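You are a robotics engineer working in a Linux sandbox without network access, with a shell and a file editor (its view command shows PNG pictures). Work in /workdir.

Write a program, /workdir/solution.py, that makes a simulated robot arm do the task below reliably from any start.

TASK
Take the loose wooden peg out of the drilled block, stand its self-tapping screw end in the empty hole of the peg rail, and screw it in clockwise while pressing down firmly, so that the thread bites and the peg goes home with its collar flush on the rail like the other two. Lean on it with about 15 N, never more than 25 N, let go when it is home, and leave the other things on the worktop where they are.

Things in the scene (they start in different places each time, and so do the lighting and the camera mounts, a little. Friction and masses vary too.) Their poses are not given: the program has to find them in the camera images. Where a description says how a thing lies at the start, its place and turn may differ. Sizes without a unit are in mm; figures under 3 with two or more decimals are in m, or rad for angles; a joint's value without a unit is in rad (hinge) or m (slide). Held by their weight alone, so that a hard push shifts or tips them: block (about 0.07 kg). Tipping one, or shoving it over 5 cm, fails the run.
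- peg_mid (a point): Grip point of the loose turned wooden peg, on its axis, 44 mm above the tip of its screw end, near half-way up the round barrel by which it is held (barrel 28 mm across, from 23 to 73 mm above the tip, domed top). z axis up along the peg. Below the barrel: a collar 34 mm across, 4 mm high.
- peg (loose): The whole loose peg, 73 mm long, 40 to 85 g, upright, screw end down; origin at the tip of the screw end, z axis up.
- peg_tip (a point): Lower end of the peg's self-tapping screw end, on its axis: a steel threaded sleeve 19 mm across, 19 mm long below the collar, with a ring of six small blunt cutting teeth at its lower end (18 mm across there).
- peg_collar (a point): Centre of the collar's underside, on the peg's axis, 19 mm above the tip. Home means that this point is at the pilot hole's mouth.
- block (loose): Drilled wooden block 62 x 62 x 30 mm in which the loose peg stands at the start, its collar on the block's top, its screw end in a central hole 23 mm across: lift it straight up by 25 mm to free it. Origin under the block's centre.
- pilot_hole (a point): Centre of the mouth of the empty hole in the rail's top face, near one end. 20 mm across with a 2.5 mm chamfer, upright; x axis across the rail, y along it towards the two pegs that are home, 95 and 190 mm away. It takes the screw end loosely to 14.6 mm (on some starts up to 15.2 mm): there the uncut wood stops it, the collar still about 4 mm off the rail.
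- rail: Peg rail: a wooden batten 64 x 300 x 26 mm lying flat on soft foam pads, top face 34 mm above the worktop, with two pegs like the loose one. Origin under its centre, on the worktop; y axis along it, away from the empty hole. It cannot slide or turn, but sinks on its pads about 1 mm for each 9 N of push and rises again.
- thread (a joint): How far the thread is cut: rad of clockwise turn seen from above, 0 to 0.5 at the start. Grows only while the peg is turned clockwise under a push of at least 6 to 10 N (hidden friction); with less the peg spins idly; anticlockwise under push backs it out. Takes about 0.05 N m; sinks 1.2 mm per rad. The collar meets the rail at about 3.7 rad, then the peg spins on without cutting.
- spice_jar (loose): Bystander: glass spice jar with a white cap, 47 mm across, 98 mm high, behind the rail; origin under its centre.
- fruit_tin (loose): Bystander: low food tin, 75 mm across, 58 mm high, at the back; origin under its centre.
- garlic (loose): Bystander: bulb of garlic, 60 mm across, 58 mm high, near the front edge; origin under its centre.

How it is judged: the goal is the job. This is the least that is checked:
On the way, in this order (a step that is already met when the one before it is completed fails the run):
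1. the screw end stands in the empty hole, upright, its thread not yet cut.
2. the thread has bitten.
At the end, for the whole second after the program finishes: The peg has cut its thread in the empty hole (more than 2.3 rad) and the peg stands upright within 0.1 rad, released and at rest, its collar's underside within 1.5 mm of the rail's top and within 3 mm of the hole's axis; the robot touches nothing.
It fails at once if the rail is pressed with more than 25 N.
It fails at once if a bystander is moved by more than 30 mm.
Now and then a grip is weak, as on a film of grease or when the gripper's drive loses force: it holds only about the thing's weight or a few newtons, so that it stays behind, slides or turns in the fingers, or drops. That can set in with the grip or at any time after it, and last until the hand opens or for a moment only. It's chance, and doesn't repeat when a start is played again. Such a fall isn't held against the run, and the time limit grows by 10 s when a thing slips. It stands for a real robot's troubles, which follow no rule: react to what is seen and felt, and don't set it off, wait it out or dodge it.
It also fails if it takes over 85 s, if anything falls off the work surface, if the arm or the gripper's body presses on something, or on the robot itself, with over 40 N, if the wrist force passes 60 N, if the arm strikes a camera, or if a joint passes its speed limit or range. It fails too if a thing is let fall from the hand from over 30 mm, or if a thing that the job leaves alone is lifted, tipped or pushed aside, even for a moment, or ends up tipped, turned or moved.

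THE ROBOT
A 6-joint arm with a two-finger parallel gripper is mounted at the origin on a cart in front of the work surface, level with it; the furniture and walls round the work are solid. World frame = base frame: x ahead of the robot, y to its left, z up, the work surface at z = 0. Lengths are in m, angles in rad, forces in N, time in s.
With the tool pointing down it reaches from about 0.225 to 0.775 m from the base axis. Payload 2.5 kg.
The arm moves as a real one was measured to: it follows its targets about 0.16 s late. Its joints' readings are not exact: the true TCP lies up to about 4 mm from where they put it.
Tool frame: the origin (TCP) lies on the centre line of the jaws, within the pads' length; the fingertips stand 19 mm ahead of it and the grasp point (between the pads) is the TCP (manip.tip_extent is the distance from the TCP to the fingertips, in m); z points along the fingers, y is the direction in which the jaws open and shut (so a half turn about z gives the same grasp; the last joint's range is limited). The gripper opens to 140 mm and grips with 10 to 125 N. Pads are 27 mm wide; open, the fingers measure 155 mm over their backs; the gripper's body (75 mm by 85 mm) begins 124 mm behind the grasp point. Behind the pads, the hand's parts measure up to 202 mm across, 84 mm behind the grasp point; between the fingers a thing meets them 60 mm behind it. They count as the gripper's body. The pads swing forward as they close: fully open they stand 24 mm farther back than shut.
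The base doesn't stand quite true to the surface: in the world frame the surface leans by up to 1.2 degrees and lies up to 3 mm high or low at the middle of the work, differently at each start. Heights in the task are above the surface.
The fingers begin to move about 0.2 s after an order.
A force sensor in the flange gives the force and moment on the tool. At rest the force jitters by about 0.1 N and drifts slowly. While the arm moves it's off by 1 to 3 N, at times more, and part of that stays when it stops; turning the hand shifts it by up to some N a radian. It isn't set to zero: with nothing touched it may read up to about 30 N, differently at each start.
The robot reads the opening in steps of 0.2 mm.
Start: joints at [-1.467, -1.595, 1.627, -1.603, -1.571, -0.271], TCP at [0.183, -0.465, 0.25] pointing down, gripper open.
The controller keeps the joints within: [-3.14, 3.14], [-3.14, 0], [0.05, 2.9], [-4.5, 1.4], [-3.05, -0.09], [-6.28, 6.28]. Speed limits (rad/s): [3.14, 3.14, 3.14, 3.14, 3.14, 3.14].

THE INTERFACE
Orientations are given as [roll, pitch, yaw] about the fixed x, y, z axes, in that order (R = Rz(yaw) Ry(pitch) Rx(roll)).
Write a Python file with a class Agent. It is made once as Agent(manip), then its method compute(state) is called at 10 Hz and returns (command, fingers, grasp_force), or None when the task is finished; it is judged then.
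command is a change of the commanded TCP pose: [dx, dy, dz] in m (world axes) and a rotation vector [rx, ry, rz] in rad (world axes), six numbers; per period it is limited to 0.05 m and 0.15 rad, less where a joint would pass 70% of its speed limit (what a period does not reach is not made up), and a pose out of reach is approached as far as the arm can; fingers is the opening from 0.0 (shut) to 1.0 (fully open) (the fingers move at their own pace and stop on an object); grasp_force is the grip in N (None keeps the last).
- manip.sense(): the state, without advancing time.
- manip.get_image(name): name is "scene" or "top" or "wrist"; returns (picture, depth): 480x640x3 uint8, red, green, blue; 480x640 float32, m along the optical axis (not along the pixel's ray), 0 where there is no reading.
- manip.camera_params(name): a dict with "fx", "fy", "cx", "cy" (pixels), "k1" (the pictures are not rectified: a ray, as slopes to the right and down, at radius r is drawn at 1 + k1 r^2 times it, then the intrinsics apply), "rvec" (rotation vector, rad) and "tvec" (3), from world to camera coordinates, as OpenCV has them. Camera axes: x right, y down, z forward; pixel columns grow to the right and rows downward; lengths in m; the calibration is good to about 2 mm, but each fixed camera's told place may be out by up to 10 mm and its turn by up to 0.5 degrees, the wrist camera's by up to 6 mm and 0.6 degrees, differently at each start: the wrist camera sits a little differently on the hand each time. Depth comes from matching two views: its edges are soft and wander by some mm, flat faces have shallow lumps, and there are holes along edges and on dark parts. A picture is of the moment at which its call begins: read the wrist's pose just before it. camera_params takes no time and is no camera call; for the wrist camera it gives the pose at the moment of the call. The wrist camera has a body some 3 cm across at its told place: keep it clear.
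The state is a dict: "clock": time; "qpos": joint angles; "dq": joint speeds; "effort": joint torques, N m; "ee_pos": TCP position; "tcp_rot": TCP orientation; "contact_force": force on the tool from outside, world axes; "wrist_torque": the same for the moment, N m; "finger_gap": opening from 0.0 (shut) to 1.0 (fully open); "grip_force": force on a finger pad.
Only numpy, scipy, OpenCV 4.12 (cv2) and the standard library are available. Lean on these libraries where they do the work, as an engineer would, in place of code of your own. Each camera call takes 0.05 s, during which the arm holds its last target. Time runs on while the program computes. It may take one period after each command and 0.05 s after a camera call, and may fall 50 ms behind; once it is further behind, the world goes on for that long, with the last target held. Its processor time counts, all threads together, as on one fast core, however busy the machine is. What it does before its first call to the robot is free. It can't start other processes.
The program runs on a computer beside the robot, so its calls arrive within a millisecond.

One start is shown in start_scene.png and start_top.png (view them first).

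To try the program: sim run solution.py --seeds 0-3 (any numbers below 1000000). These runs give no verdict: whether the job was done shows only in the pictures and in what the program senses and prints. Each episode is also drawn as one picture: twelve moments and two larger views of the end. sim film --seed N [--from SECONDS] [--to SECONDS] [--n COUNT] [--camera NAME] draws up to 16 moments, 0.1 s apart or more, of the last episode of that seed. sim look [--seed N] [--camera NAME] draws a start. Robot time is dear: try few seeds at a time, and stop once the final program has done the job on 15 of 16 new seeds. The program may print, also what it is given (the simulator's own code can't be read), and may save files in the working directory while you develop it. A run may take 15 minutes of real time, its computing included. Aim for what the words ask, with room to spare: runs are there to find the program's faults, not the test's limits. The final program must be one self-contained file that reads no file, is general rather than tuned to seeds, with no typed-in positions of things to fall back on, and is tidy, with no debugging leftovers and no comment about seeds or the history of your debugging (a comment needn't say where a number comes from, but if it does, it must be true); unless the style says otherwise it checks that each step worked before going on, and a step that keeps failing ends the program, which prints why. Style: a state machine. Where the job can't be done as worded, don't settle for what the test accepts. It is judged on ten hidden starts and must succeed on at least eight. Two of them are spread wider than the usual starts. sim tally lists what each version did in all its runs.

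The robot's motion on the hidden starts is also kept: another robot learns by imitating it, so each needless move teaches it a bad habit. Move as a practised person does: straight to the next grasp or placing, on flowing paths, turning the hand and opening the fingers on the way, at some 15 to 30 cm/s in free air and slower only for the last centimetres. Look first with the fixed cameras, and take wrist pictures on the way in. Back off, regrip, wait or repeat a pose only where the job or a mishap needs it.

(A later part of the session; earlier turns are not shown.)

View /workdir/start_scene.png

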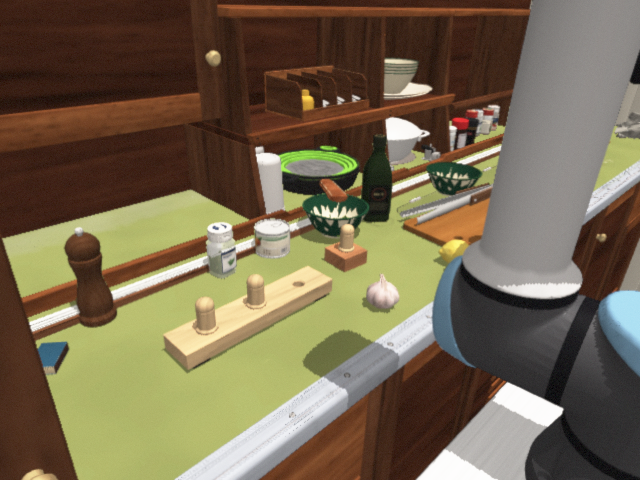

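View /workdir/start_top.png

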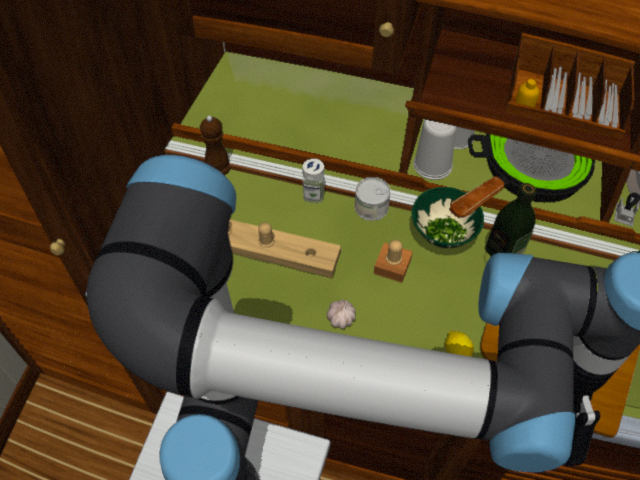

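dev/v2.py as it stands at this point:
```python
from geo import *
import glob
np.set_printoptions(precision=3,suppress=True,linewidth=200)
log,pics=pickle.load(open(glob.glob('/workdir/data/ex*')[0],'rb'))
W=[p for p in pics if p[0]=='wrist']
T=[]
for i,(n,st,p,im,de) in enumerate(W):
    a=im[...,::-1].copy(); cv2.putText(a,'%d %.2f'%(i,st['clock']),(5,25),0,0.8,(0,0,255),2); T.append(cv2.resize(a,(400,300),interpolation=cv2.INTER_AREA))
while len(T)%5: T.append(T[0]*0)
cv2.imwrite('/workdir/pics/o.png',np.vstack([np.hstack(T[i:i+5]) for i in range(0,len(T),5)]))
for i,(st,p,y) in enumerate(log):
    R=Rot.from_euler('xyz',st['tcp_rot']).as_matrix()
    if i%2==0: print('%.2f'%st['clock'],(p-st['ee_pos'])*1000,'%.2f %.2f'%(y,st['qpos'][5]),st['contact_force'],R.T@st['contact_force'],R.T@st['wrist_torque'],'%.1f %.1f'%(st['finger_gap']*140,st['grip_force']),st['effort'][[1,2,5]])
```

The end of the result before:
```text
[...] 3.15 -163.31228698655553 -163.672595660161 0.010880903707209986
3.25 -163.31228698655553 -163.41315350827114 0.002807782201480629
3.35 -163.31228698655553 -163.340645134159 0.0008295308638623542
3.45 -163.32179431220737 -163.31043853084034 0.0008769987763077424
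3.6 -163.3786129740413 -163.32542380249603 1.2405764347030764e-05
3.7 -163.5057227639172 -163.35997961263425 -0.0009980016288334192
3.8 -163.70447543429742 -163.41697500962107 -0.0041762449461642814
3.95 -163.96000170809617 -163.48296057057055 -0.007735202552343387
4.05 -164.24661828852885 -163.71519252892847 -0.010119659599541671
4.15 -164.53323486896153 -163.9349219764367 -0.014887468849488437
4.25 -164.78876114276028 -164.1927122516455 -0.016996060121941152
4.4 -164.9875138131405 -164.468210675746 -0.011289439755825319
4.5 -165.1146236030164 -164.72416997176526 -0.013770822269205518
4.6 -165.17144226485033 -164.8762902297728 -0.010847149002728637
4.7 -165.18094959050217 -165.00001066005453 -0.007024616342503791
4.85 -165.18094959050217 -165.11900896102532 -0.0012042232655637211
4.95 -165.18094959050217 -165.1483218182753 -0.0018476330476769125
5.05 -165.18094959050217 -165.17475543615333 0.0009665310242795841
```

```bash
cd /workdir; cat > solution.py <<'E'
"""Take the loose peg out of its block and screw it home in the peg rail.

The fixed cameras give a first layout; wrist pictures taken on the way refine
it. All geometry is in the work frame: the world frame levelled on the measured
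worktop, which is z = 0. A hand pose is (x, y, z, yaw, lean_x, lean_y): the hand
points down, is turned by yaw and is then tilted by the rotation vector lean.
"""
from enum import Enum, auto

import cv2
import numpy as np
from scipy import ndimage
from scipy.interpolate import BSpline
from scipy.optimize import least_squares
from scipy.spatial.transform import Rotation

# The parts (m).
PEG_LENGTH = 0.073
SCREW_LENGTH = 0.019
PEG_ABOVE_SEAT = PEG_LENGTH - SCREW_LENGTH
DOME_CURVE = 0.018          # radius of curvature of the peg's top
BLOCK_TOP = 0.030
RAIL_TOP = 0.034
PEG_SPACING = 0.095
BORE_RADIUS = 0.010
MOUTH_RADIUS = 0.0125
LOOSE_DEPTH = 0.0149        # how far the uncut hole takes the screw end
PITCH = 0.0012              # m per rad
RAIL_STIFFNESS = 9000.0     # N/m

# The robot.
PERIOD = 0.1
MAX_STEP, MAX_TURN = 0.045, 0.145
STROKE = 0.140
PAD_HALF_WIDTH = 0.0135
FINGER_LINK = 0.100         # the pads swing on links of this length
PRESS_STIFFNESS = 5500.0    # N/m, arm and rail in series

# How the job is done.
OPENING = 0.060
GRIP_FORCE = 70.0
GRIP_BELOW_TOP = 0.026
PUSH = 15.0
CUTTING_PUSH = 11.0
TURN_RATE = 1.3
SPARE_TURN = 0.5
FLUSH = 0.0007
FREE_SPEED = 0.27
ENTRY_SPEED = 0.015
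ENTRY_HEIGHT = 0.003
MAX_TRIES = 4

UP = np.array([0.0, 0.0, 1.0])


# ---------------------------------------------------------------- geometry

def norm(v):
    return np.linalg.norm(v, axis=-1)


def limited(v, size):
    return v * min(1.0, size / max(norm(v), 1e-12))


def hand_rotation(pose):
    lean = Rotation.from_rotvec([pose[4], pose[5], 0.0])
    return lean * Rotation.from_euler("xyz", [np.pi, 0.0, pose[3]])


def make_pose(position, yaw, lean=(0.0, 0.0)):
    return np.r_[position, yaw, lean]


def raised(pose, height):
    return pose + make_pose(height * UP, 0.0)


class Frame:
    """A rigid frame, given in its parent frame."""

    def __init__(self, rot, origin):
        self.rot, self.origin = rot, origin

    def to_parent(self, points):
        return points @ self.rot.T + self.origin

    def to_local(self, points):
        return (points - self.origin) @ self.rot

    def times(self, other):
        return Frame(self.rot @ other.rot, self.to_parent(other.origin))

    def inverse(self):
        return Frame(self.rot.T, -self.origin @ self.rot)


WORLD = Frame(np.eye(3), np.zeros(3))


def fit_plane(points, tolerances):
    """Coefficients (a, b, c) of the dominant near-level plane z = ax + by + c."""
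    design = np.c_[points[:, :2], np.ones(len(points))]
    plane = np.array([0.0, 0.0, np.median(points[:, 2])])
    for tolerance in tolerances:
        near = np.abs(design @ plane - points[:, 2]) < tolerance
        plane = np.linalg.lstsq(design[near], points[near, 2], rcond=None)[0]
    return plane


def around(points, centre, inner, outer):
    """The points in an upright ring about a centre."""
    radius = norm(points[:, :2] - centre[:2])
    return points[(radius >= inner) & (radius < outer)]


def clusters(points, cell, min_points):
    """Groups of points that hang together when seen from above."""
    if len(points) == 0:
        return []
    index = tuple(((points[:, :2] - points[:, :2].min(0)) / cell).astype(int).T)
    count = np.zeros([i.max() + 1 for i in index], int)
    np.add.at(count, index, 1)
    labels = ndimage.label(count >= 2, np.ones((3, 3)))[0][index]
    sizes = np.bincount(labels)
    return [points[labels == i] for i in range(1, len(sizes)) if sizes[i] >= min_points]


# -------------------------------------------------------------- perception

class View:
    """A picture with its depth, its lens and the camera's frame."""

    def __init__(self, manip, name):
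        lens = manip.camera_params(name)
        self.colour, self.depth = manip.get_image(name)
        self.focal = np.array([lens["fx"], lens["fy"]])
        self.centre = np.array([lens["cx"], lens["cy"]])
        self.k1 = lens["k1"]
        self.camera = Frame(Rotation.from_rotvec(lens["rvec"]).as_matrix(),
                            np.asarray(lens["tvec"])).inverse()

    def project(self, points, camera=None):
        local = (camera or self.camera).to_local(points)
        slope = local[..., :2] / local[..., 2:]
        bulge = 1 + self.k1 * np.sum(slope ** 2, axis=-1, keepdims=True)
        return slope * bulge * self.focal + self.centre

    def lift(self, pixels, depth):
        matrix = np.c_[np.r_[np.diag(self.focal), [[0, 0]]], np.r_[self.centre, 1]]
        slope = cv2.undistortPoints(pixels.astype(np.float32)[:, None], matrix,
                                    np.array([self.k1, 0, 0, 0]))[:, 0]
        return self.camera.to_parent(np.c_[slope * depth[:, None], depth])

    def cloud(self, centre=None, radius=None, stride=1):
        """Measured points: all of them, or those drawn near a given ball."""
        wanted = np.zeros(self.depth.shape, bool)
        wanted[::stride, ::stride] = True
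        rows, cols = np.nonzero(wanted & (self.depth > 0))
        if centre is not None:
            u, v = self.project(centre)
            reach = 1.2 * radius * self.focal[0] / self.camera.to_local(centre)[2]
            near = (np.abs(cols - u) < reach) & (np.abs(rows - v) < reach)
            rows, cols = rows[near], cols[near]
        if len(rows) == 0:
            return np.zeros((0, 3))
        return self.lift(np.c_[cols, rows], self.depth[rows, cols])

    def grey(self):
        return cv2.cvtColor(self.colour, cv2.COLOR_RGB2GRAY).astype(np.float32)


def work_area(points):
    """The points within the arm's reach ahead, at about worktop height."""
    points = around(points, np.zeros(2), 0.25, 0.80)
    return points[(points[:, 0] > 0.2) & (np.abs(points[:, 2] - 0.09) < 0.13)]


def worktop_plane(points):
    return fit_plane(points[np.abs(points[:, 2]) < 0.025][::10],
                     (0.012, 0.008, 0.005, 0.003, 0.003))


def frame_on(plane):
    tilt = Rotation.align_vectors([[-plane[0], -plane[1], 1.0]], [UP])[0]
    return Frame(tilt.as_matrix(), plane[2] * UP)


def level_share(points, centre, inner, outer, height):
    """The share of the points in a ring that lie at a given height."""
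    ring = around(points, centre, inner, outer)
    return np.mean(np.abs(ring[:, 2] - height) < 0.008) if len(ring) >= 10 else 0.0


def standing_pegs(points, camera):
    """Places of slim posts as high as a peg, in a fixed camera's points."""
    places = []
    for group in clusters(points[points[:, 2] > 0.062], 0.004, 25):
        place = np.median(group[:, :2], axis=0)
        slim = np.percentile(norm(group[:, :2] - place), 80) < 0.017
        if slim and 0.072 < np.percentile(group[:, 2], 97) < 0.098:
            # Only the near side is seen: the axis lies a little behind it.
            places.append(place + limited(place - camera[:2], 0.006))
    return places


def locate_hole(points, pegs):
    """The empty hole: on the rail, next in line after two pegs that are home."""
    best, best_share = None, 0.5
    for near in pegs:
        for far in pegs:
            if abs(norm(near - far) - PEG_SPACING) > 0.012:
                continue
            hole = near + limited(2 * (near - far), PEG_SPACING)
            share = min(level_share(points, place, 0.0, 0.02, RAIL_TOP)
                        for place in ((near + far) / 2, (near + hole) / 2, hole))
            if share > best_share:
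                best, best_share = np.r_[hole, RAIL_TOP], share
    return best


def locate_loose_peg(points, pegs):
    """The top of the peg that stands on a small block with bare worktop round it."""
    best, best_share = None, 0.25
    for place in pegs:
        ring = around(points, place, 0.050, 0.070)
        share = level_share(points, place, 0.018, 0.032, BLOCK_TOP) * (
            np.mean(ring[:, 2] < 0.012) if len(ring) else 0.0)
        on_rail = any(abs(norm(other - place) - PEG_SPACING) < 0.012
                      and level_share(points, (other + place) / 2, 0.0, 0.02, RAIL_TOP) > 0.6
                      for other in pegs)
        if share > best_share and not on_rail:
            best, best_share = np.r_[place, BLOCK_TOP + PEG_ABOVE_SEAT], share
    return best


def fit_dome(points):
    """The summit of the peg's domed top, if it is the highest of these points."""
    if len(points) < 100:
        return None
    level = np.sort(points[:, 2])[-50]
    top = np.r_[np.median(points[points[:, 2] > level - 0.004, :2], axis=0), level]
    for _ in range(3):
        cap = around(points, top, 0.0, 0.0105) - top
        cap = cap[np.abs(cap[:, 2] + 0.001) < 0.005]
        if len(cap) < 150:
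            return None
        design = np.c_[cap[:, :2] / DOME_CURVE, np.ones(len(cap))]
        flattened = cap[:, 2] + norm(cap[:, :2]) ** 2 / (2 * DOME_CURVE)
        step = np.linalg.lstsq(design, flattened, rcond=None)[0]
        top = top + step
    good = norm(step) < 0.001 and np.std(design @ step - flattened) < 0.0015
    return top if good else None


def find_standing_peg(view, guess, reach):
    """The top of an upright peg near a guess, from a wrist picture."""
    points = around(view.cloud(guess, reach + 0.015), guess, 0.0, reach + 0.015)
    in_hand_frame = view.hand.to_local(points)
    fingers = ((in_hand_frame[:, 2] < 0.028) & (np.abs(in_hand_frame[:, 0]) < 0.025)
               & (np.abs(in_hand_frame[:, 1]) > view.gap / 2 - 0.006))
    return fit_dome(points[~fingers & (np.abs(points[:, 2] - guess[2]) < 0.022)])


def find_held_peg(view):
    """The top of the peg between the pads, in the hand's frame."""
    flip = np.array([1.0, -1.0, -1.0])
    points = view.hand.to_local(view.cloud(view.hand.origin, 0.035)) * flip
    between = np.all(np.abs(points - [0, 0, 0.012]) < [0.022, 0.009, 0.032], axis=1)
    top = fit_dome(points[between])
    return None if top is None else top * flip


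def collar_gap(view, top):
    """How far the collar of the peg with this top is off the rail."""
    seat = top - PEG_ABOVE_SEAT * UP
    ring = around(view.cloud(seat, 0.035), top, 0.021, 0.030)
    ring = ring[np.abs(ring[:, 2] - seat[2] + 0.008) < 0.014]
    return seat[2] - np.median(ring[:, 2]) if len(ring) > 100 else None


def find_hole(view, guess):
    """The centre of the hole's mouth: a pit in depth, then its rims in the picture."""
    points = around(view.cloud(guess, 0.05, stride=2), guess, 0.0, 0.05)
    points = points[np.abs(points[:, 2] - guess[2]) < 0.012]
    if len(points) < 400:
        return None
    plane = fit_plane(points, (0.004, 0.002, 0.0015))

    def on_rail(xy):
        return np.concatenate([xy, (xy @ plane[:2] + plane[2])[..., None]], axis=-1)

    def grid(half, cell):
        ticks = np.arange(-half, half + 1) * cell
        return np.stack(np.meshgrid(ticks, ticks, indexing="ij"), axis=-1)

    def sample(image, places, method):
        return cv2.remap(image, view.project(places).astype(np.float32), None, method)

    places = on_rail(guess[:2] + grid(50, 0.001))
    depth = sample(view.depth, places, cv2.INTER_NEAREST)
    sunk = np.where(depth > 0, depth - view.camera.to_local(places)[..., 2], -1.0)
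    radius = norm(grid(20, 0.001))

    def share(mask, region):
        return cv2.filter2D(mask.astype(np.float32), -1, region / region.sum(),
                            borderType=cv2.BORDER_CONSTANT)

    pit = share(sunk > 0.003, radius < BORE_RADIUS)
    rim = share(np.abs(sunk) < 0.003, (radius > MOUTH_RADIUS) & (radius < 0.018))
    best = np.unravel_index(np.argmax(pit + rim), pit.shape)
    if pit[best] < 0.8 or rim[best] < 0.85:
        return None

    angle = np.linspace(0, 2 * np.pi, 72, endpoint=False)
    spokes = np.c_[np.cos(angle), np.sin(angle)]
    centres = places[best][:2] + grid(12, 0.00025).reshape(-1, 1, 2)
    shade = np.log(view.grey() + 5)
    score = 0.0
    for edge in (BORE_RADIUS, MOUTH_RADIUS):
        inner, outer = (sample(shade, on_rail(centres + r * spokes), cv2.INTER_LINEAR)
                        for r in (edge - 0.0005, edge + 0.0005))
        score = score + np.tanh(np.abs(outer - inner) / 0.15).mean(axis=1)
    return on_rail(centres[np.argmax(score), 0])


def find_fingertip(grey, guess, side):
    """Column of a dark fingertip's inner edge and row of its end.

    side is +1 for the finger on the right of the picture, -1 for the left one.
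    """
    half = 36
    u, v = np.round(guess).astype(int)
    patch = grey[v - half:v + half + 1, u - half:u + half + 1][:, ::side]
    dim = np.minimum(patch, np.percentile(patch, 3) + 35)

    def box(rows, cols):
        kernel = np.zeros((25, 25), np.float32)
        kernel[12 + rows[0]:12 + rows[1], 12 + cols[0]:12 + cols[1]] = 1
        return cv2.filter2D(dim, -1, kernel / kernel.sum())

    score = (np.minimum(box((-4, 0), (0, 9)), box((0, 12), (-4, 0)))
             - box((0, 12), (0, 9)))[12:-12, 12:-12]
    if score.max() < 12:
        return None
    row, col = np.add(np.unravel_index(np.argmax(score), score.shape), 12)

    def edge(profile):
        drop = np.maximum(-np.diff(profile), 0) ** 2
        return np.average(np.arange(len(drop)), weights=drop + 1e-9) - 3.5

    du = col - half + edge(patch[row + 3:row + 12, col - 4:col + 4].mean(axis=0))
    dv = row - half + edge(patch[row - 4:row + 4, col + 3:col + 8].mean(axis=1))
    return np.array([u + side * du, v + dv])


def corrected_mount(mount, error):
    """The wrist camera's frame on the hand, shifted and rolled by a 4-vector."""
    roll = Rotation.from_rotvec(error[3] * UP).as_matrix()
    return Frame(mount.rot @ roll, mount.origin + error[:3])


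def mount_error(view, mount, tip_extent):
    """How the wrist camera really sits, from where it sees the open fingertips."""
    swing = FINGER_LINK - np.sqrt(FINGER_LINK ** 2 - (view.gap / 2 - 0.005) ** 2)
    corners = np.array([[PAD_HALF_WIDTH, side * view.gap / 2, tip_extent - swing]
                        for side in (-1, 1)])
    edges = corners - [0.004, 0.0, 0.0]
    grey = view.grey()
    seen = [find_fingertip(grey, guess, side)
            for guess, side in zip(view.project(corners, mount), (-1, 1))]
    if any(tip is None for tip in seen):
        return None

    def misfit(error):
        camera = corrected_mount(mount, error)
        drawn = np.c_[view.project(edges, camera)[:, 0], view.project(corners, camera)[:, 1]]
        return (drawn - seen).ravel()

    error = least_squares(misfit, np.zeros(4), method="lm").x
    return error if norm(error[:3]) < 0.013 and abs(error[3]) < 0.025 else None


# ------------------------------------------------------------------ motion

class Glide:
    """A smooth, timed path of hand poses whose end can be moved on the way."""

    SPEED_UP, SLOW_DOWN, CORNERING = 0.6, 0.35, 0.7     # m/s^2
    TURN_ARM = 0.19     # m of path that a radian of turn counts for

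    def __init__(self, controls, speed=FREE_SPEED, end_speed=0.0):
        count = len(controls)
        knots = np.r_[0, 0, np.linspace(0, 1, count - 1), 1, 1]
        self.path = BSpline(knots, np.array(controls), 2)(np.linspace(0, 1, 200))
        steps = np.diff(self.path, axis=0)
        length = np.maximum(norm(steps[:, :3]), self.TURN_ARM * norm(steps[:, 3:])) + 1e-9
        self.along = np.r_[0, np.cumsum(length)]
        bend = norm(np.diff(steps[:, :3] / length[:, None], axis=0)) / length[1:]
        pace = np.r_[0, np.minimum(speed, np.sqrt(self.CORNERING / (bend + 1e-9))), end_speed]
        for i in range(len(length)):
            pace[i + 1] = min(pace[i + 1], np.sqrt(pace[i] ** 2 + 2 * self.SPEED_UP * length[i]))
        for i in reversed(range(len(length))):
            pace[i] = min(pace[i], np.sqrt(pace[i + 1] ** 2 + 2 * self.SLOW_DOWN * length[i]))
        self.times = np.r_[0, np.cumsum(2 * length / (pace[1:] + pace[:-1]))]
        self.pace = pace
        self.time = 0.0
        self.shift = np.zeros(6)
        self.wanted_shift = np.zeros(6)

    def aim(self, pose):
        self.wanted_shift = pose - self.path[-1]

    @property
    def time_left(self):
        return self.times[-1] - self.time

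    @property
    def done(self):
        return self.time_left <= 0 and norm(self.wanted_shift - self.shift) < 1e-4

    def step(self):
        """The pose for the next period."""
        share = 1.0 if self.time_left <= PERIOD else 0.45
        self.shift += limited(share * (self.wanted_shift - self.shift), 0.008)
        self.time += PERIOD
        return self.shift + [np.interp(self.time, self.times, axis) for axis in self.path.T]


class Arm:
    """The hand's commanded and measured state, in the work frame."""

    def __init__(self, state):
        self.work = WORLD
        self.state = state
        self.sent = self.measured_in_world()
        self.target = self.pose_of(self.sent)
        self.opening = state["finger_gap"] * STROKE
        self.recent_forces = []
        self.force_zero = np.zeros(3)
        self.recent_heights = [self.target[2]] * 3

    def measured_in_world(self):
        return Frame(Rotation.from_euler("xyz", self.state["tcp_rot"]).as_matrix(),
                     np.array(self.state["ee_pos"]))

    @staticmethod
    def pose_of(frame):
        lean = Rotation.align_vectors([frame.rot[:, 2]], [-UP])[0]
        ahead = lean.inv().apply(frame.rot[:, 0])
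        return make_pose(frame.origin, np.arctan2(ahead[1], ahead[0]), lean.as_rotvec()[:2])

    def set_work_frame(self, work):
        self.work = work
        self.target = self.pose_of(work.inverse().times(self.sent))

    def update(self, state):
        self.state = state
        self.recent_forces = self.recent_forces[-7:] + [state["contact_force"] @ self.work.rot]

    @property
    def hand(self):
        return self.work.inverse().times(self.measured_in_world())

    @property
    def gap(self):
        return self.state["finger_gap"] * STROKE

    @property
    def force(self):
        return self.recent_forces[-1] - self.force_zero

    @property
    def descent_to_come(self):
        """The part of the commanded descent that the lagging arm has yet to make."""
        older, old, last = self.recent_heights
        return 1.05 * (old - last) + 0.48 * (older - old)

    def zero_force(self, samples):
        self.force_zero = np.mean(self.recent_forces[-samples:], axis=0)

    def command(self):
        goal = self.work.times(Frame(hand_rotation(self.target).as_matrix(), self.target[:3]))
        step = limited(goal.origin - self.sent.origin, MAX_STEP)
        turn = limited(Rotation.from_matrix(goal.rot @ self.sent.rot.T).as_rotvec(), MAX_TURN)
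        self.sent = Frame(Rotation.from_rotvec(turn).as_matrix() @ self.sent.rot,
                          self.sent.origin + step)
        self.recent_heights = self.recent_heights[1:] + [self.target[2]]
        return np.r_[step, turn], self.opening / STROKE, GRIP_FORCE


# ----------------------------------------------------------- state machine

class State(Enum):
    SURVEY = auto()
    REACH = auto()
    GRIP = auto()
    CARRY = auto()
    INSERT = auto()
    SCREW = auto()
    RELEASE = auto()
    DONE = auto()


class GiveUp(Exception):
    """The job cannot go on; the message says why."""


class Agent:
    """Each state is a generator: it yields once a period and returns the next state."""

    def __init__(self, manip):
        self.manip = manip
        self.arm = None
        self.mount_errors = []
        self.peg_top = None         # where the peg's top is while it stands free
        self.hole = None
        self.held_top = None        # the peg's top in the hand's frame
        self.machine = self.run()

    def compute(self, state):
        self.arm = self.arm or Arm(state)
        self.arm.update(state)
        try:
            next(self.machine)
        except StopIteration:
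            return None
        except GiveUp as reason:
            self.report(f"giving up: {reason}")
            return None
        return self.arm.command()

    def run(self):
        state = State.SURVEY
        while state is not State.DONE:
            self.report(state.name)
            state = yield from getattr(self, state.name.lower())()

    def report(self, text):
        print(f"{self.arm.state['clock']:5.1f} s  {text}")

    def wrist_view(self, calibrate=False):
        view = View(self.manip, "wrist")
        mount = self.arm.measured_in_world().inverse().times(view.camera)
        view.hand, view.gap = self.arm.hand, self.arm.gap
        error = mount_error(view, mount, self.manip.tip_extent) if calibrate else None
        if error is not None:
            self.mount_errors.append(error)
            self.report(f"mount {error*1000}")
        if self.mount_errors:
            mount = corrected_mount(mount, np.median(self.mount_errors, axis=0))
        view.camera = view.hand.times(mount)
        return view

    def survey(self):
        views = [View(self.manip, name) for name in ("scene", "top")]
        clouds = [work_area(view.cloud()) for view in views]
        planes = [worktop_plane(points) for points in clouds]
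        self.arm.set_work_frame(frame_on(np.mean(planes, axis=0)))
        for view, points, plane in zip(views, clouds, planes):
            points = frame_on(plane).to_local(points)
            pegs = standing_pegs(points, view.camera.origin)
            if self.hole is None:
                self.hole = locate_hole(points, pegs)
            if self.peg_top is None:
                self.peg_top = locate_loose_peg(points, pegs)
        self.report(f"{self.peg_top} {self.hole}")
        return State.REACH
        yield

    def reach(self):
        arm = self.arm
        way = self.hole - self.peg_top
        yaw = np.clip(np.arctan2(way[1], way[0]) - 0.7, -0.3, 1.3)
        grasp = make_pose(self.peg_top - GRIP_BELOW_TOP * UP, yaw)
        glide = Glide([arm.target, raised(grasp, 0.12), raised(grasp, 0.0), grasp])
        arm.opening = OPENING
        looks = [0.13, 0.06, 0.015]
        while not glide.done:
            if looks and norm(arm.hand.origin[:2] - self.peg_top[:2]) < looks[0]:
                looks.pop(0)
                top = find_standing_peg(self.wrist_view(calibrate=True), self.peg_top, 0.025)
                self.report(f"top {top}")
                if top is not None:
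                    self.peg_top = top
                    glide.aim(make_pose(top - GRIP_BELOW_TOP * UP, yaw))
            arm.target = glide.step()
            yield
        return State.GRIP

    def grip(self):
        arm = self.arm
        arm.opening = 0.0
        for _ in range(15):
            yield
            if arm.state["grip_force"] > 0.7 * GRIP_FORCE:
                break
        self.held_top = -GRIP_BELOW_TOP * UP
        return State.CARRY

    def pose_with_tip_at(self, place):
        pose = self.arm.target.copy()
        pose[:3] = place - hand_rotation(pose).apply(self.held_top + PEG_LENGTH * UP)
        return pose

    def carry(self):
        arm = self.arm
        start = arm.target
        entry = self.pose_with_tip_at(self.hole + ENTRY_HEIGHT * UP)
        glide = Glide([start, raised(start, 0.005), raised(start, 0.06), raised(entry, 0.035), raised(entry, 0.004), entry], end_speed=ENTRY_SPEED)
        looks = [0.12, 0.07]
        checked = False
        while not glide.done:
            look = False
            if not checked and arm.hand.origin[2] > start[2] + 0.008:
                look = checked = True
            if looks and norm(arm.hand.origin[:2] - self.hole[:2]) < looks[0]:
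                looks.pop(0)
                look = True
            if look:
                view = self.wrist_view()
                self.held_top = find_held_peg(view)
                hole = find_hole(view, self.hole)
                self.report(f"held {self.held_top} hole {hole}")
                if hole is not None:
                    self.hole = hole
                if hole is not None:
                    glide.aim(self.pose_with_tip_at(self.hole + ENTRY_HEIGHT * UP))
            arm.target = glide.step()
            yield
        yield
        arm.zero_force(6)
        return State.INSERT

    def press(self, feed=0.0):
        arm = self.arm
        coming = arm.force[2] + PRESS_STIFFNESS * (arm.descent_to_come - 1.53 * feed)
        step = np.clip(0.5 * (PUSH - coming) / PRESS_STIFFNESS, -0.003, 0.0015)
        arm.target = raised(arm.target, -step - feed)

    def insert(self):
        arm = self.arm
        for _ in range(50):
            side = arm.force[:2]
            arm.target[:2] += 0.00004 * (side - limited(side, 1.5))
            self.press()
            yield
            if arm.force[2] > 13.5:
                break
        for _ in range(5):
            yield
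        return State.SCREW

    def screw(self):
        arm = self.arm
        turned, rate, tick = 0.0, 0.0, 0
        while turned < 4.6:
            if tick % 6 == 0:
                view = self.wrist_view()
                top = find_held_peg(view)
                self.report(f"{turned:.2f} held {top*1000} gap {collar_gap(view, view.hand.to_parent(top))*1000}")
            tick += 1
            rate = min(rate + 0.4, TURN_RATE)
            turn = rate * PERIOD
            arm_vec = hand_rotation(arm.target).apply([self.held_top[0], 0, 0])
            arm.target = arm.target + make_pose(arm_vec - Rotation.from_rotvec(-turn * UP).apply(arm_vec), -turn)
            self.press(PITCH * turn if turned < 3.4 else 0.0)
            turned += turn
            yield
        for _ in range(5):
            yield
        return State.RELEASE

    def release(self):
        arm = self.arm
        arm.opening = OPENING
        arm.target = raised(arm.target, PUSH / PRESS_STIFFNESS)
        while arm.gap < 0.04:
            yield
        top = arm.hand.to_parent(self.held_top)
        glide = Glide([arm.target, raised(arm.target, 0.04), raised(arm.target, 0.08)])
        while not glide.done:
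            arm.target = glide.step()
            yield
        view = self.wrist_view()
        top = find_standing_peg(view, top, 0.01)
        self.report(f"top {top} gap {collar_gap(view, top)*1000}")
        return State.DONE
E
cat > dev/rec.py <<'E'

# ---- development recorder
import pickle as _p, time as _t
_Base = Agent
class _M:
    def __init__(s, m): s.m=m; s.pics=[]; s.tip_extent=m.tip_extent
    def camera_params(s,n): return s.m.camera_params(n)
    def sense(s): return s.m.sense()
    def get_image(s,n):
        st=s.m.sense(); p=s.m.camera_params(n); im,de=s.m.get_image(n); s.pics.append((n,st,p,im,de)); return im,de
class Agent(_Base):
    def __init__(s,m): s.rec=_M(m); s.log=[]; s.lines=[]; super().__init__(s.rec)
    def report(s,t): s.lines.append(t); super().report(t)
    def hook(s,st,out): return out
    def compute(s,st):
        t=_t.process_time()
        try: out=s.hook(st,super().compute(st))
        except Exception:
            import traceback; print(traceback.format_exc()); out=None
        a=s.arm
        s.log.append(dict(st=st,target=a.target.copy(),hand=a.hand.origin,F=a.force,cpu=_t.process_time()-t,last=[l for l in s.lines if l.split()[0].isupper()][-1]))
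        if out is None:
            f='/workdir/data/r%d.pkl'%(_t.time_ns()//10**6%10**9); print(f)
            _p.dump(dict(log=s.log,pics=s.rec.pics,hole=s.hole,work=(a.work.rot,a.work.origin)),open(f,'wb'))
        return out
E
cat > dev/go.sh <<'E'
#!/bin/bash
cd /workdir; cat solution.py dev/rec.py $2 > dev/try.py; sim run dev/try.py --seeds $1
E
chmod +x dev/go.sh
cat > dev/show.py <<'E'
import sys,pickle,numpy as np
np.set_printoptions(precision=2,suppress=True,linewidth=200,floatmode='fixed')
d=pickle.load(open(sys.argv[1],'rb')); t0=float(sys.argv[2]) if len(sys.argv)>2 else 0; t1=float(sys.argv[3]) if len(sys.argv)>3 else 999
for l in d['log']:
    st=l['st']
    if t0<=st['clock']<=t1: print('%.2f %-7s'%(st['clock'],l['last'][:7]),'cmd',(l['target'][:3]-d['hole'])*1000,'%.2f'%l['target'][3],'act',(l['hand']-d['hole'])*1000,'F',l['F'],'tz %.3f g %.1f %.0f cpu %.0f'%(st['wrist_torque'][2],st['finger_gap']*140,st['grip_force'],l['cpu']*1000))
E
cat > dev/off.py <<'E'
import sys; sys.path.insert(0,'/workdir')
from solution import *
import pickle,glob,time
np.set_printoptions(precision=2,suppress=True,linewidth=200)
class M:
    tip_extent=0.019
    def __init__(s,pic): s.pic=pic
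    def camera_params(s,n): return s.pic[2]
    def get_image(s,n): return s.pic[3],s.pic[4]
def wview(pic,errs,work=WORLD,cal=False):
    a=Agent(M(pic)); a.arm=Arm(pic[1]); a.arm.set_work_frame(work); a.mount_errors=errs
    return a.wrist_view(cal)
if __name__=='__main__':
    log,pics=pickle.load(open(glob.glob('/workdir/data/ex*')[0],'rb'))
    vs=[View(M(p),p[0]) for p in pics[:2]]; pl=[]
    for v in vs:
        t=time.process_time(); P=work_area(v.cloud()); c=worktop_plane(P); pl.append(c); P=frame_on(c).to_local(P); pg=standing_pegs(P,v.camera.origin); print(np.array(pg)*1000,locate_hole(P,pg),locate_loose_peg(P,pg),time.process_time()-t)
    work=frame_on(np.mean(pl,0)); W=pics[2:]; errs=[]
    for i in range(2,12):
        v=wview(W[i],errs,work,True); t=find_standing_peg(v,np.array([.505,-.16,.084]),0.025); print(i,None if t is None else t*1000)
    for i in range(12,28):
        t0=time.process_time()
        v=wview(W[i],errs,work); t=find_held_peg(v); h=find_hole(v,np.array([.535,.045,.034]));t1=time.process_time()-t0; s=find_standing_peg(v,np.array([.5,.135,.088]),0.02)
        print(i,t*1000,None if h is None else h*1000,None if s is None else (s*1000,collar_gap(v,s)*1000),t1)
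E
cd dev; python3 off.py
```

```text
[[ 473.11  227.14]
 [ 502.66  137.65]
 [ 508.18 -162.96]
 [ 728.52 -297.99]] [0.53 0.05 0.03] [ 0.51 -0.16  0.08] 1.1422664549999997
[[ 490.55  145.67]
 [ 495.46 -152.54]] None [ 0.5  -0.15  0.08] 0.5874119059999998
2 None
  1.4 s  mount [3.44 3.76 0.76 4.59]
3 None
  1.8 s  mount [3.43 3.8  0.52 4.13]
4 [ 503.49 -168.43   90.38]
  2.2 s  mount [3.41 3.83 0.49 4.43]
5 [ 503.63 -167.78   90.66]
  2.7 s  mount [3.4  3.82 0.55 4.52]
6 [ 504.16 -167.62   90.78]
  3.5 s  mount [3.42 3.81 0.45 4.33]
7 [ 503.81 -167.74   90.97]
  3.8 s  mount [3.42 3.82 0.49 5.  ]
8 [ 503.86 -167.97   90.99]
  4.2 s  mount [3.42 3.82 0.47 4.07]
9 [ 504.04 -167.85   90.85]
  4.7 s  mount [3.39 3.82 0.56 4.51]
10 [ 504.26 -167.51   90.75]
  5.2 s  mount [3.38 3.81 0.63 4.78]
11 [ 504.05 -167.75   90.81]
12 [  1.45   0.45 -21.31] None None 0.02903174599999936
13 [  1.39  -0.05 -21.33] None None 0.030814179000000053
14 [  1.65   0.27 -21.32] None None 0.050122785000000114
15 [  1.61   0.18 -21.29] None None 0.05477780100000018
16 [  1.5    0.28 -21.32] None None 0.06130184900000035
17 [  1.57   0.27 -21.32] [531.25  41.75  39.84] None 0.10790264300000008
18 [  1.48   0.12 -21.33] [531.25  42.25  39.85] None 0.0949422249999996
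Traceback (most recent call last):
  File "/workdir/dev/off.py", line 24, in <module>
    print(i,t*1000,None if h is None else h*1000,None if s is None else (s*1000,collar_gap(v,s)*1000),t1)
                                                                                ~~~~~~~~~~~~~~~^~~~~
TypeError: unsupported operand type(s) for *: 'NoneType' and 'int'
```

```bash
cd /workdir; python3 - <<'E'
s=open('solution.py').read()
a=s.index("        wanted = np.zeros(self.depth.shape, bool)"); b=s.index("    def grey(self)")
s=s[:a]+'''        low, high = np.zeros(2, int), np.array(self.depth.shape[::-1])
        if centre is not None:
            reach = 1.2 * radius * self.focal / max(self.camera.to_local(centre)[2], 0.05)
            low, high = (np.clip(self.project(centre) + side * reach, 0, high).astype(int)
                         for side in (-1, 1))
        depth = self.depth[low[1]:high[1]:stride, low[0]:high[0]:stride]
        rows, cols = np.nonzero((depth > 0) & (depth < FARTHEST))
        if len(rows) == 0:
            return np.zeros((0, 3))
        return self.lift(low + stride * np.c_[cols, rows], depth[rows, cols])

'''+s[b:]
s=s.replace("PRESS_STIFFNESS = 5500.0 ","FARTHEST = 1.5              # depth readings beyond this are of no interest\nPRESS_STIFFNESS = 5500.0 ")
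a=s.index("    angle = np.linspace(0, 2 * np.pi, 72"); b=s.index("def find_fingertip")
s=s[:a]+'''    cell, play = 0.00025, 12
    places = on_rail(places[best][:2] + grid(66, cell))
    shade = sample(np.log(view.grey() + 5), places, cv2.INTER_LINEAR)
    score = 0.0
    for angle in np.linspace(0, 2 * np.pi, 60, endpoint=False):
        spoke = np.array([np.sin(angle), np.cos(angle)])
        for edge in (BORE_RADIUS, MOUTH_RADIUS):
            inner, outer = (cv2.getRectSubPix(shade, (2 * play + 1,) * 2, 66 + r / cell * spoke)
                            for r in (edge - 0.0005, edge + 0.0005))
            score = score + np.tanh(np.abs(outer - inner) / 0.15)
    row, col = np.unravel_index(np.argmax(score), score.shape)
    return places[66 - play + row, 66 - play + col]


'''+s[b:]
open('solution.py','w').write(s)
E
cd dev; sed -i 's/collar_gap(v,s)\*1000/collar_gap(v,s)/' off.py; OMP_NUM_THREADS=1 OPENBLAS_NUM_THREADS=1 python3 off.py | grep -v mount; ./go.sh 1
```

```text
[[ 473.11  227.14]
 [ 502.66  137.65]
 [ 508.18 -162.96]
 [ 728.52 -297.99]] [0.53 0.05 0.03] [ 0.51 -0.16  0.08] 0.556616349
[[ 490.53  145.6 ]
 [ 495.44 -152.56]] None [ 0.5  -0.15  0.08] 0.23059602199999985
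2 None
3 None
4 [ 503.48 -168.44   90.38]
5 [ 503.62 -167.79   90.66]
6 [ 504.14 -167.63   90.78]
7 [ 503.8  -167.75   90.97]
8 [ 503.84 -167.98   90.98]
9 [ 504.03 -167.86   90.85]
10 [ 504.25 -167.52   90.74]
11 [ 504.04 -167.76   90.8 ]
12 [  1.45   0.45 -21.31] None None 0.01595903399999976
13 [  1.39  -0.05 -21.33] None None 0.017553700000000116
14 [  1.65   0.27 -21.32] None None 0.04209119600000033
15 [  1.61   0.18 -21.29] None None 0.04391866799999988
16 [  1.5    0.28 -21.32] None None 0.044813025000000284
17 [  1.57   0.27 -21.32] [531.25  41.75  39.84] None 0.07113742099999998
18 [  1.48   0.12 -21.33] [531.25  42.25  39.91] None 0.06939347699999976
19 [  1.52   0.35 -21.33] [531.    42.5   39.96] (array([507.17, 122.3 ,  69.3 ]), None) 0.0606124419999996
20 [  1.45   0.26 -21.34] [530.75  43.    39.98] (array([502.21, 133.61,  93.23]), np.float64(-0.0002696672174958836)) 0.05394698799999986
21 [  1.47   0.29 -21.31] [530.75  43.25  40.08] (array([501.93, 133.74,  93.39]), np.float64(-0.0001705789116764056)) 0.060444298000000174
22 [  1.5    0.24 -21.34] None (array([502.26, 133.78,  93.45]), np.float64(-0.00011703173883800821)) 0.03606943900000026
23 [  1.45   0.18 -21.34] None (array([502.16, 133.79,  93.44]), np.float64(-0.0002452909312683632)) 0.04073890200000019
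24 [  1.44   0.29 -21.35] None (array([502.28, 133.89,  93.48]), np.float64(-0.00016626864800932395)) 0.038948040000000184
25 [  1.59   0.27 -21.28] None (array([502.71, 133.8 ,  94.04]), np.float64(3.860599459462599e-06)) 0.04692737400000002
26 [  1.46   0.25 -21.33] None (array([501.47, 133.66,  93.32]), np.float64(-0.0003369291058271384)) 0.04793283099999979
27 [  1.44   0.28 -21.33] None (array([501.94, 133.96,  93.28]), np.float64(-0.00015506150970634458)) 0.039858048999999784
seed 1: ran (17.76 s, 0.16 s of it while the program computed)
  peaks (forces smoothed over 0.04 s; joint_speed as a share of its limit): {'wrist_N': 19.24, 'joint_speed': 0.41}
  printed:
      0.0 s  SURVEY
      0.0 s  [ 0.50818102 -0.16296029  0.084     ] [0.53244455 0.04744591 0.034     ]
      0.0 s  REACH
      1.9 s  mount [3.26982328 3.84243988 1.00472686 5.83148216]
      1.9 s  top [ 0.50321069 -0.16825425  0.09026931]
      2.2 s  mount [3.29465937 3.85018414 0.97338702 6.1731123 ]
      2.2 s  top [ 0.50375728 -0.16823053  0.09026729]
      2.5 s  mount [3.28436125 3.85476452 0.98815127 6.1927203 ]
      2.5 s  top [ 0.50377055 -0.16768008  0.09029571]
      3.2 s  GRIP
      3.6 s  CARRY
      3.9 s  held [ 0.00041242  0.00027037 -0.02579866] hole None
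      4.8 s  held [ 0.00017192  0.00038141 -0.02579997] hole [0.53119455 0.04269591 0.03936173]
      5.0 s  held [ 0.00024483  0.00030873 -0.02582913] hole [0.53094455 0.04294591 0.03950503]
      5.9 s  INSERT
     10.7 s  SCREW
     10.7 s  0.00 held [ 1.77830715e-01  1.88608132e-02 -3.10254482e+01] gap 2.4478108285119484
     11.3 s  0.63 held [ -0.22521303   0.07704723 -31.06394667] gap 1.9234728885919732
     12.0 s  1.41 held [ -0.25866728   0.31055753 -31.02872007] gap 0.9723404728860935
     12.6 s  2.19 held [ -0.14660653   0.14325832 -31.02527788] gap 0.06080452919528245
     13.3 s  2.97 held [ -0.20117294   0.24356412 -30.87136984] gap -0.16710076199706603
     13.9 s  3.75 held [ -0.14496077   0.07005872 -30.85184196] gap -0.08884894892710604
     14.6 s  4.53 held [ 6.56395172e-03 -1.21666739e-03 -3.08623536e+01] gap 0.027255912473919675
     15.2 s  RELEASE
     16.4 s  top [0.53072809 0.04337957 0.09436276] gap 0.8191222781408491
    /workdir/data/r215551813.pkl
seed 1 drawn, picture: /workdir/pics/film_4_1.png
1 run
```

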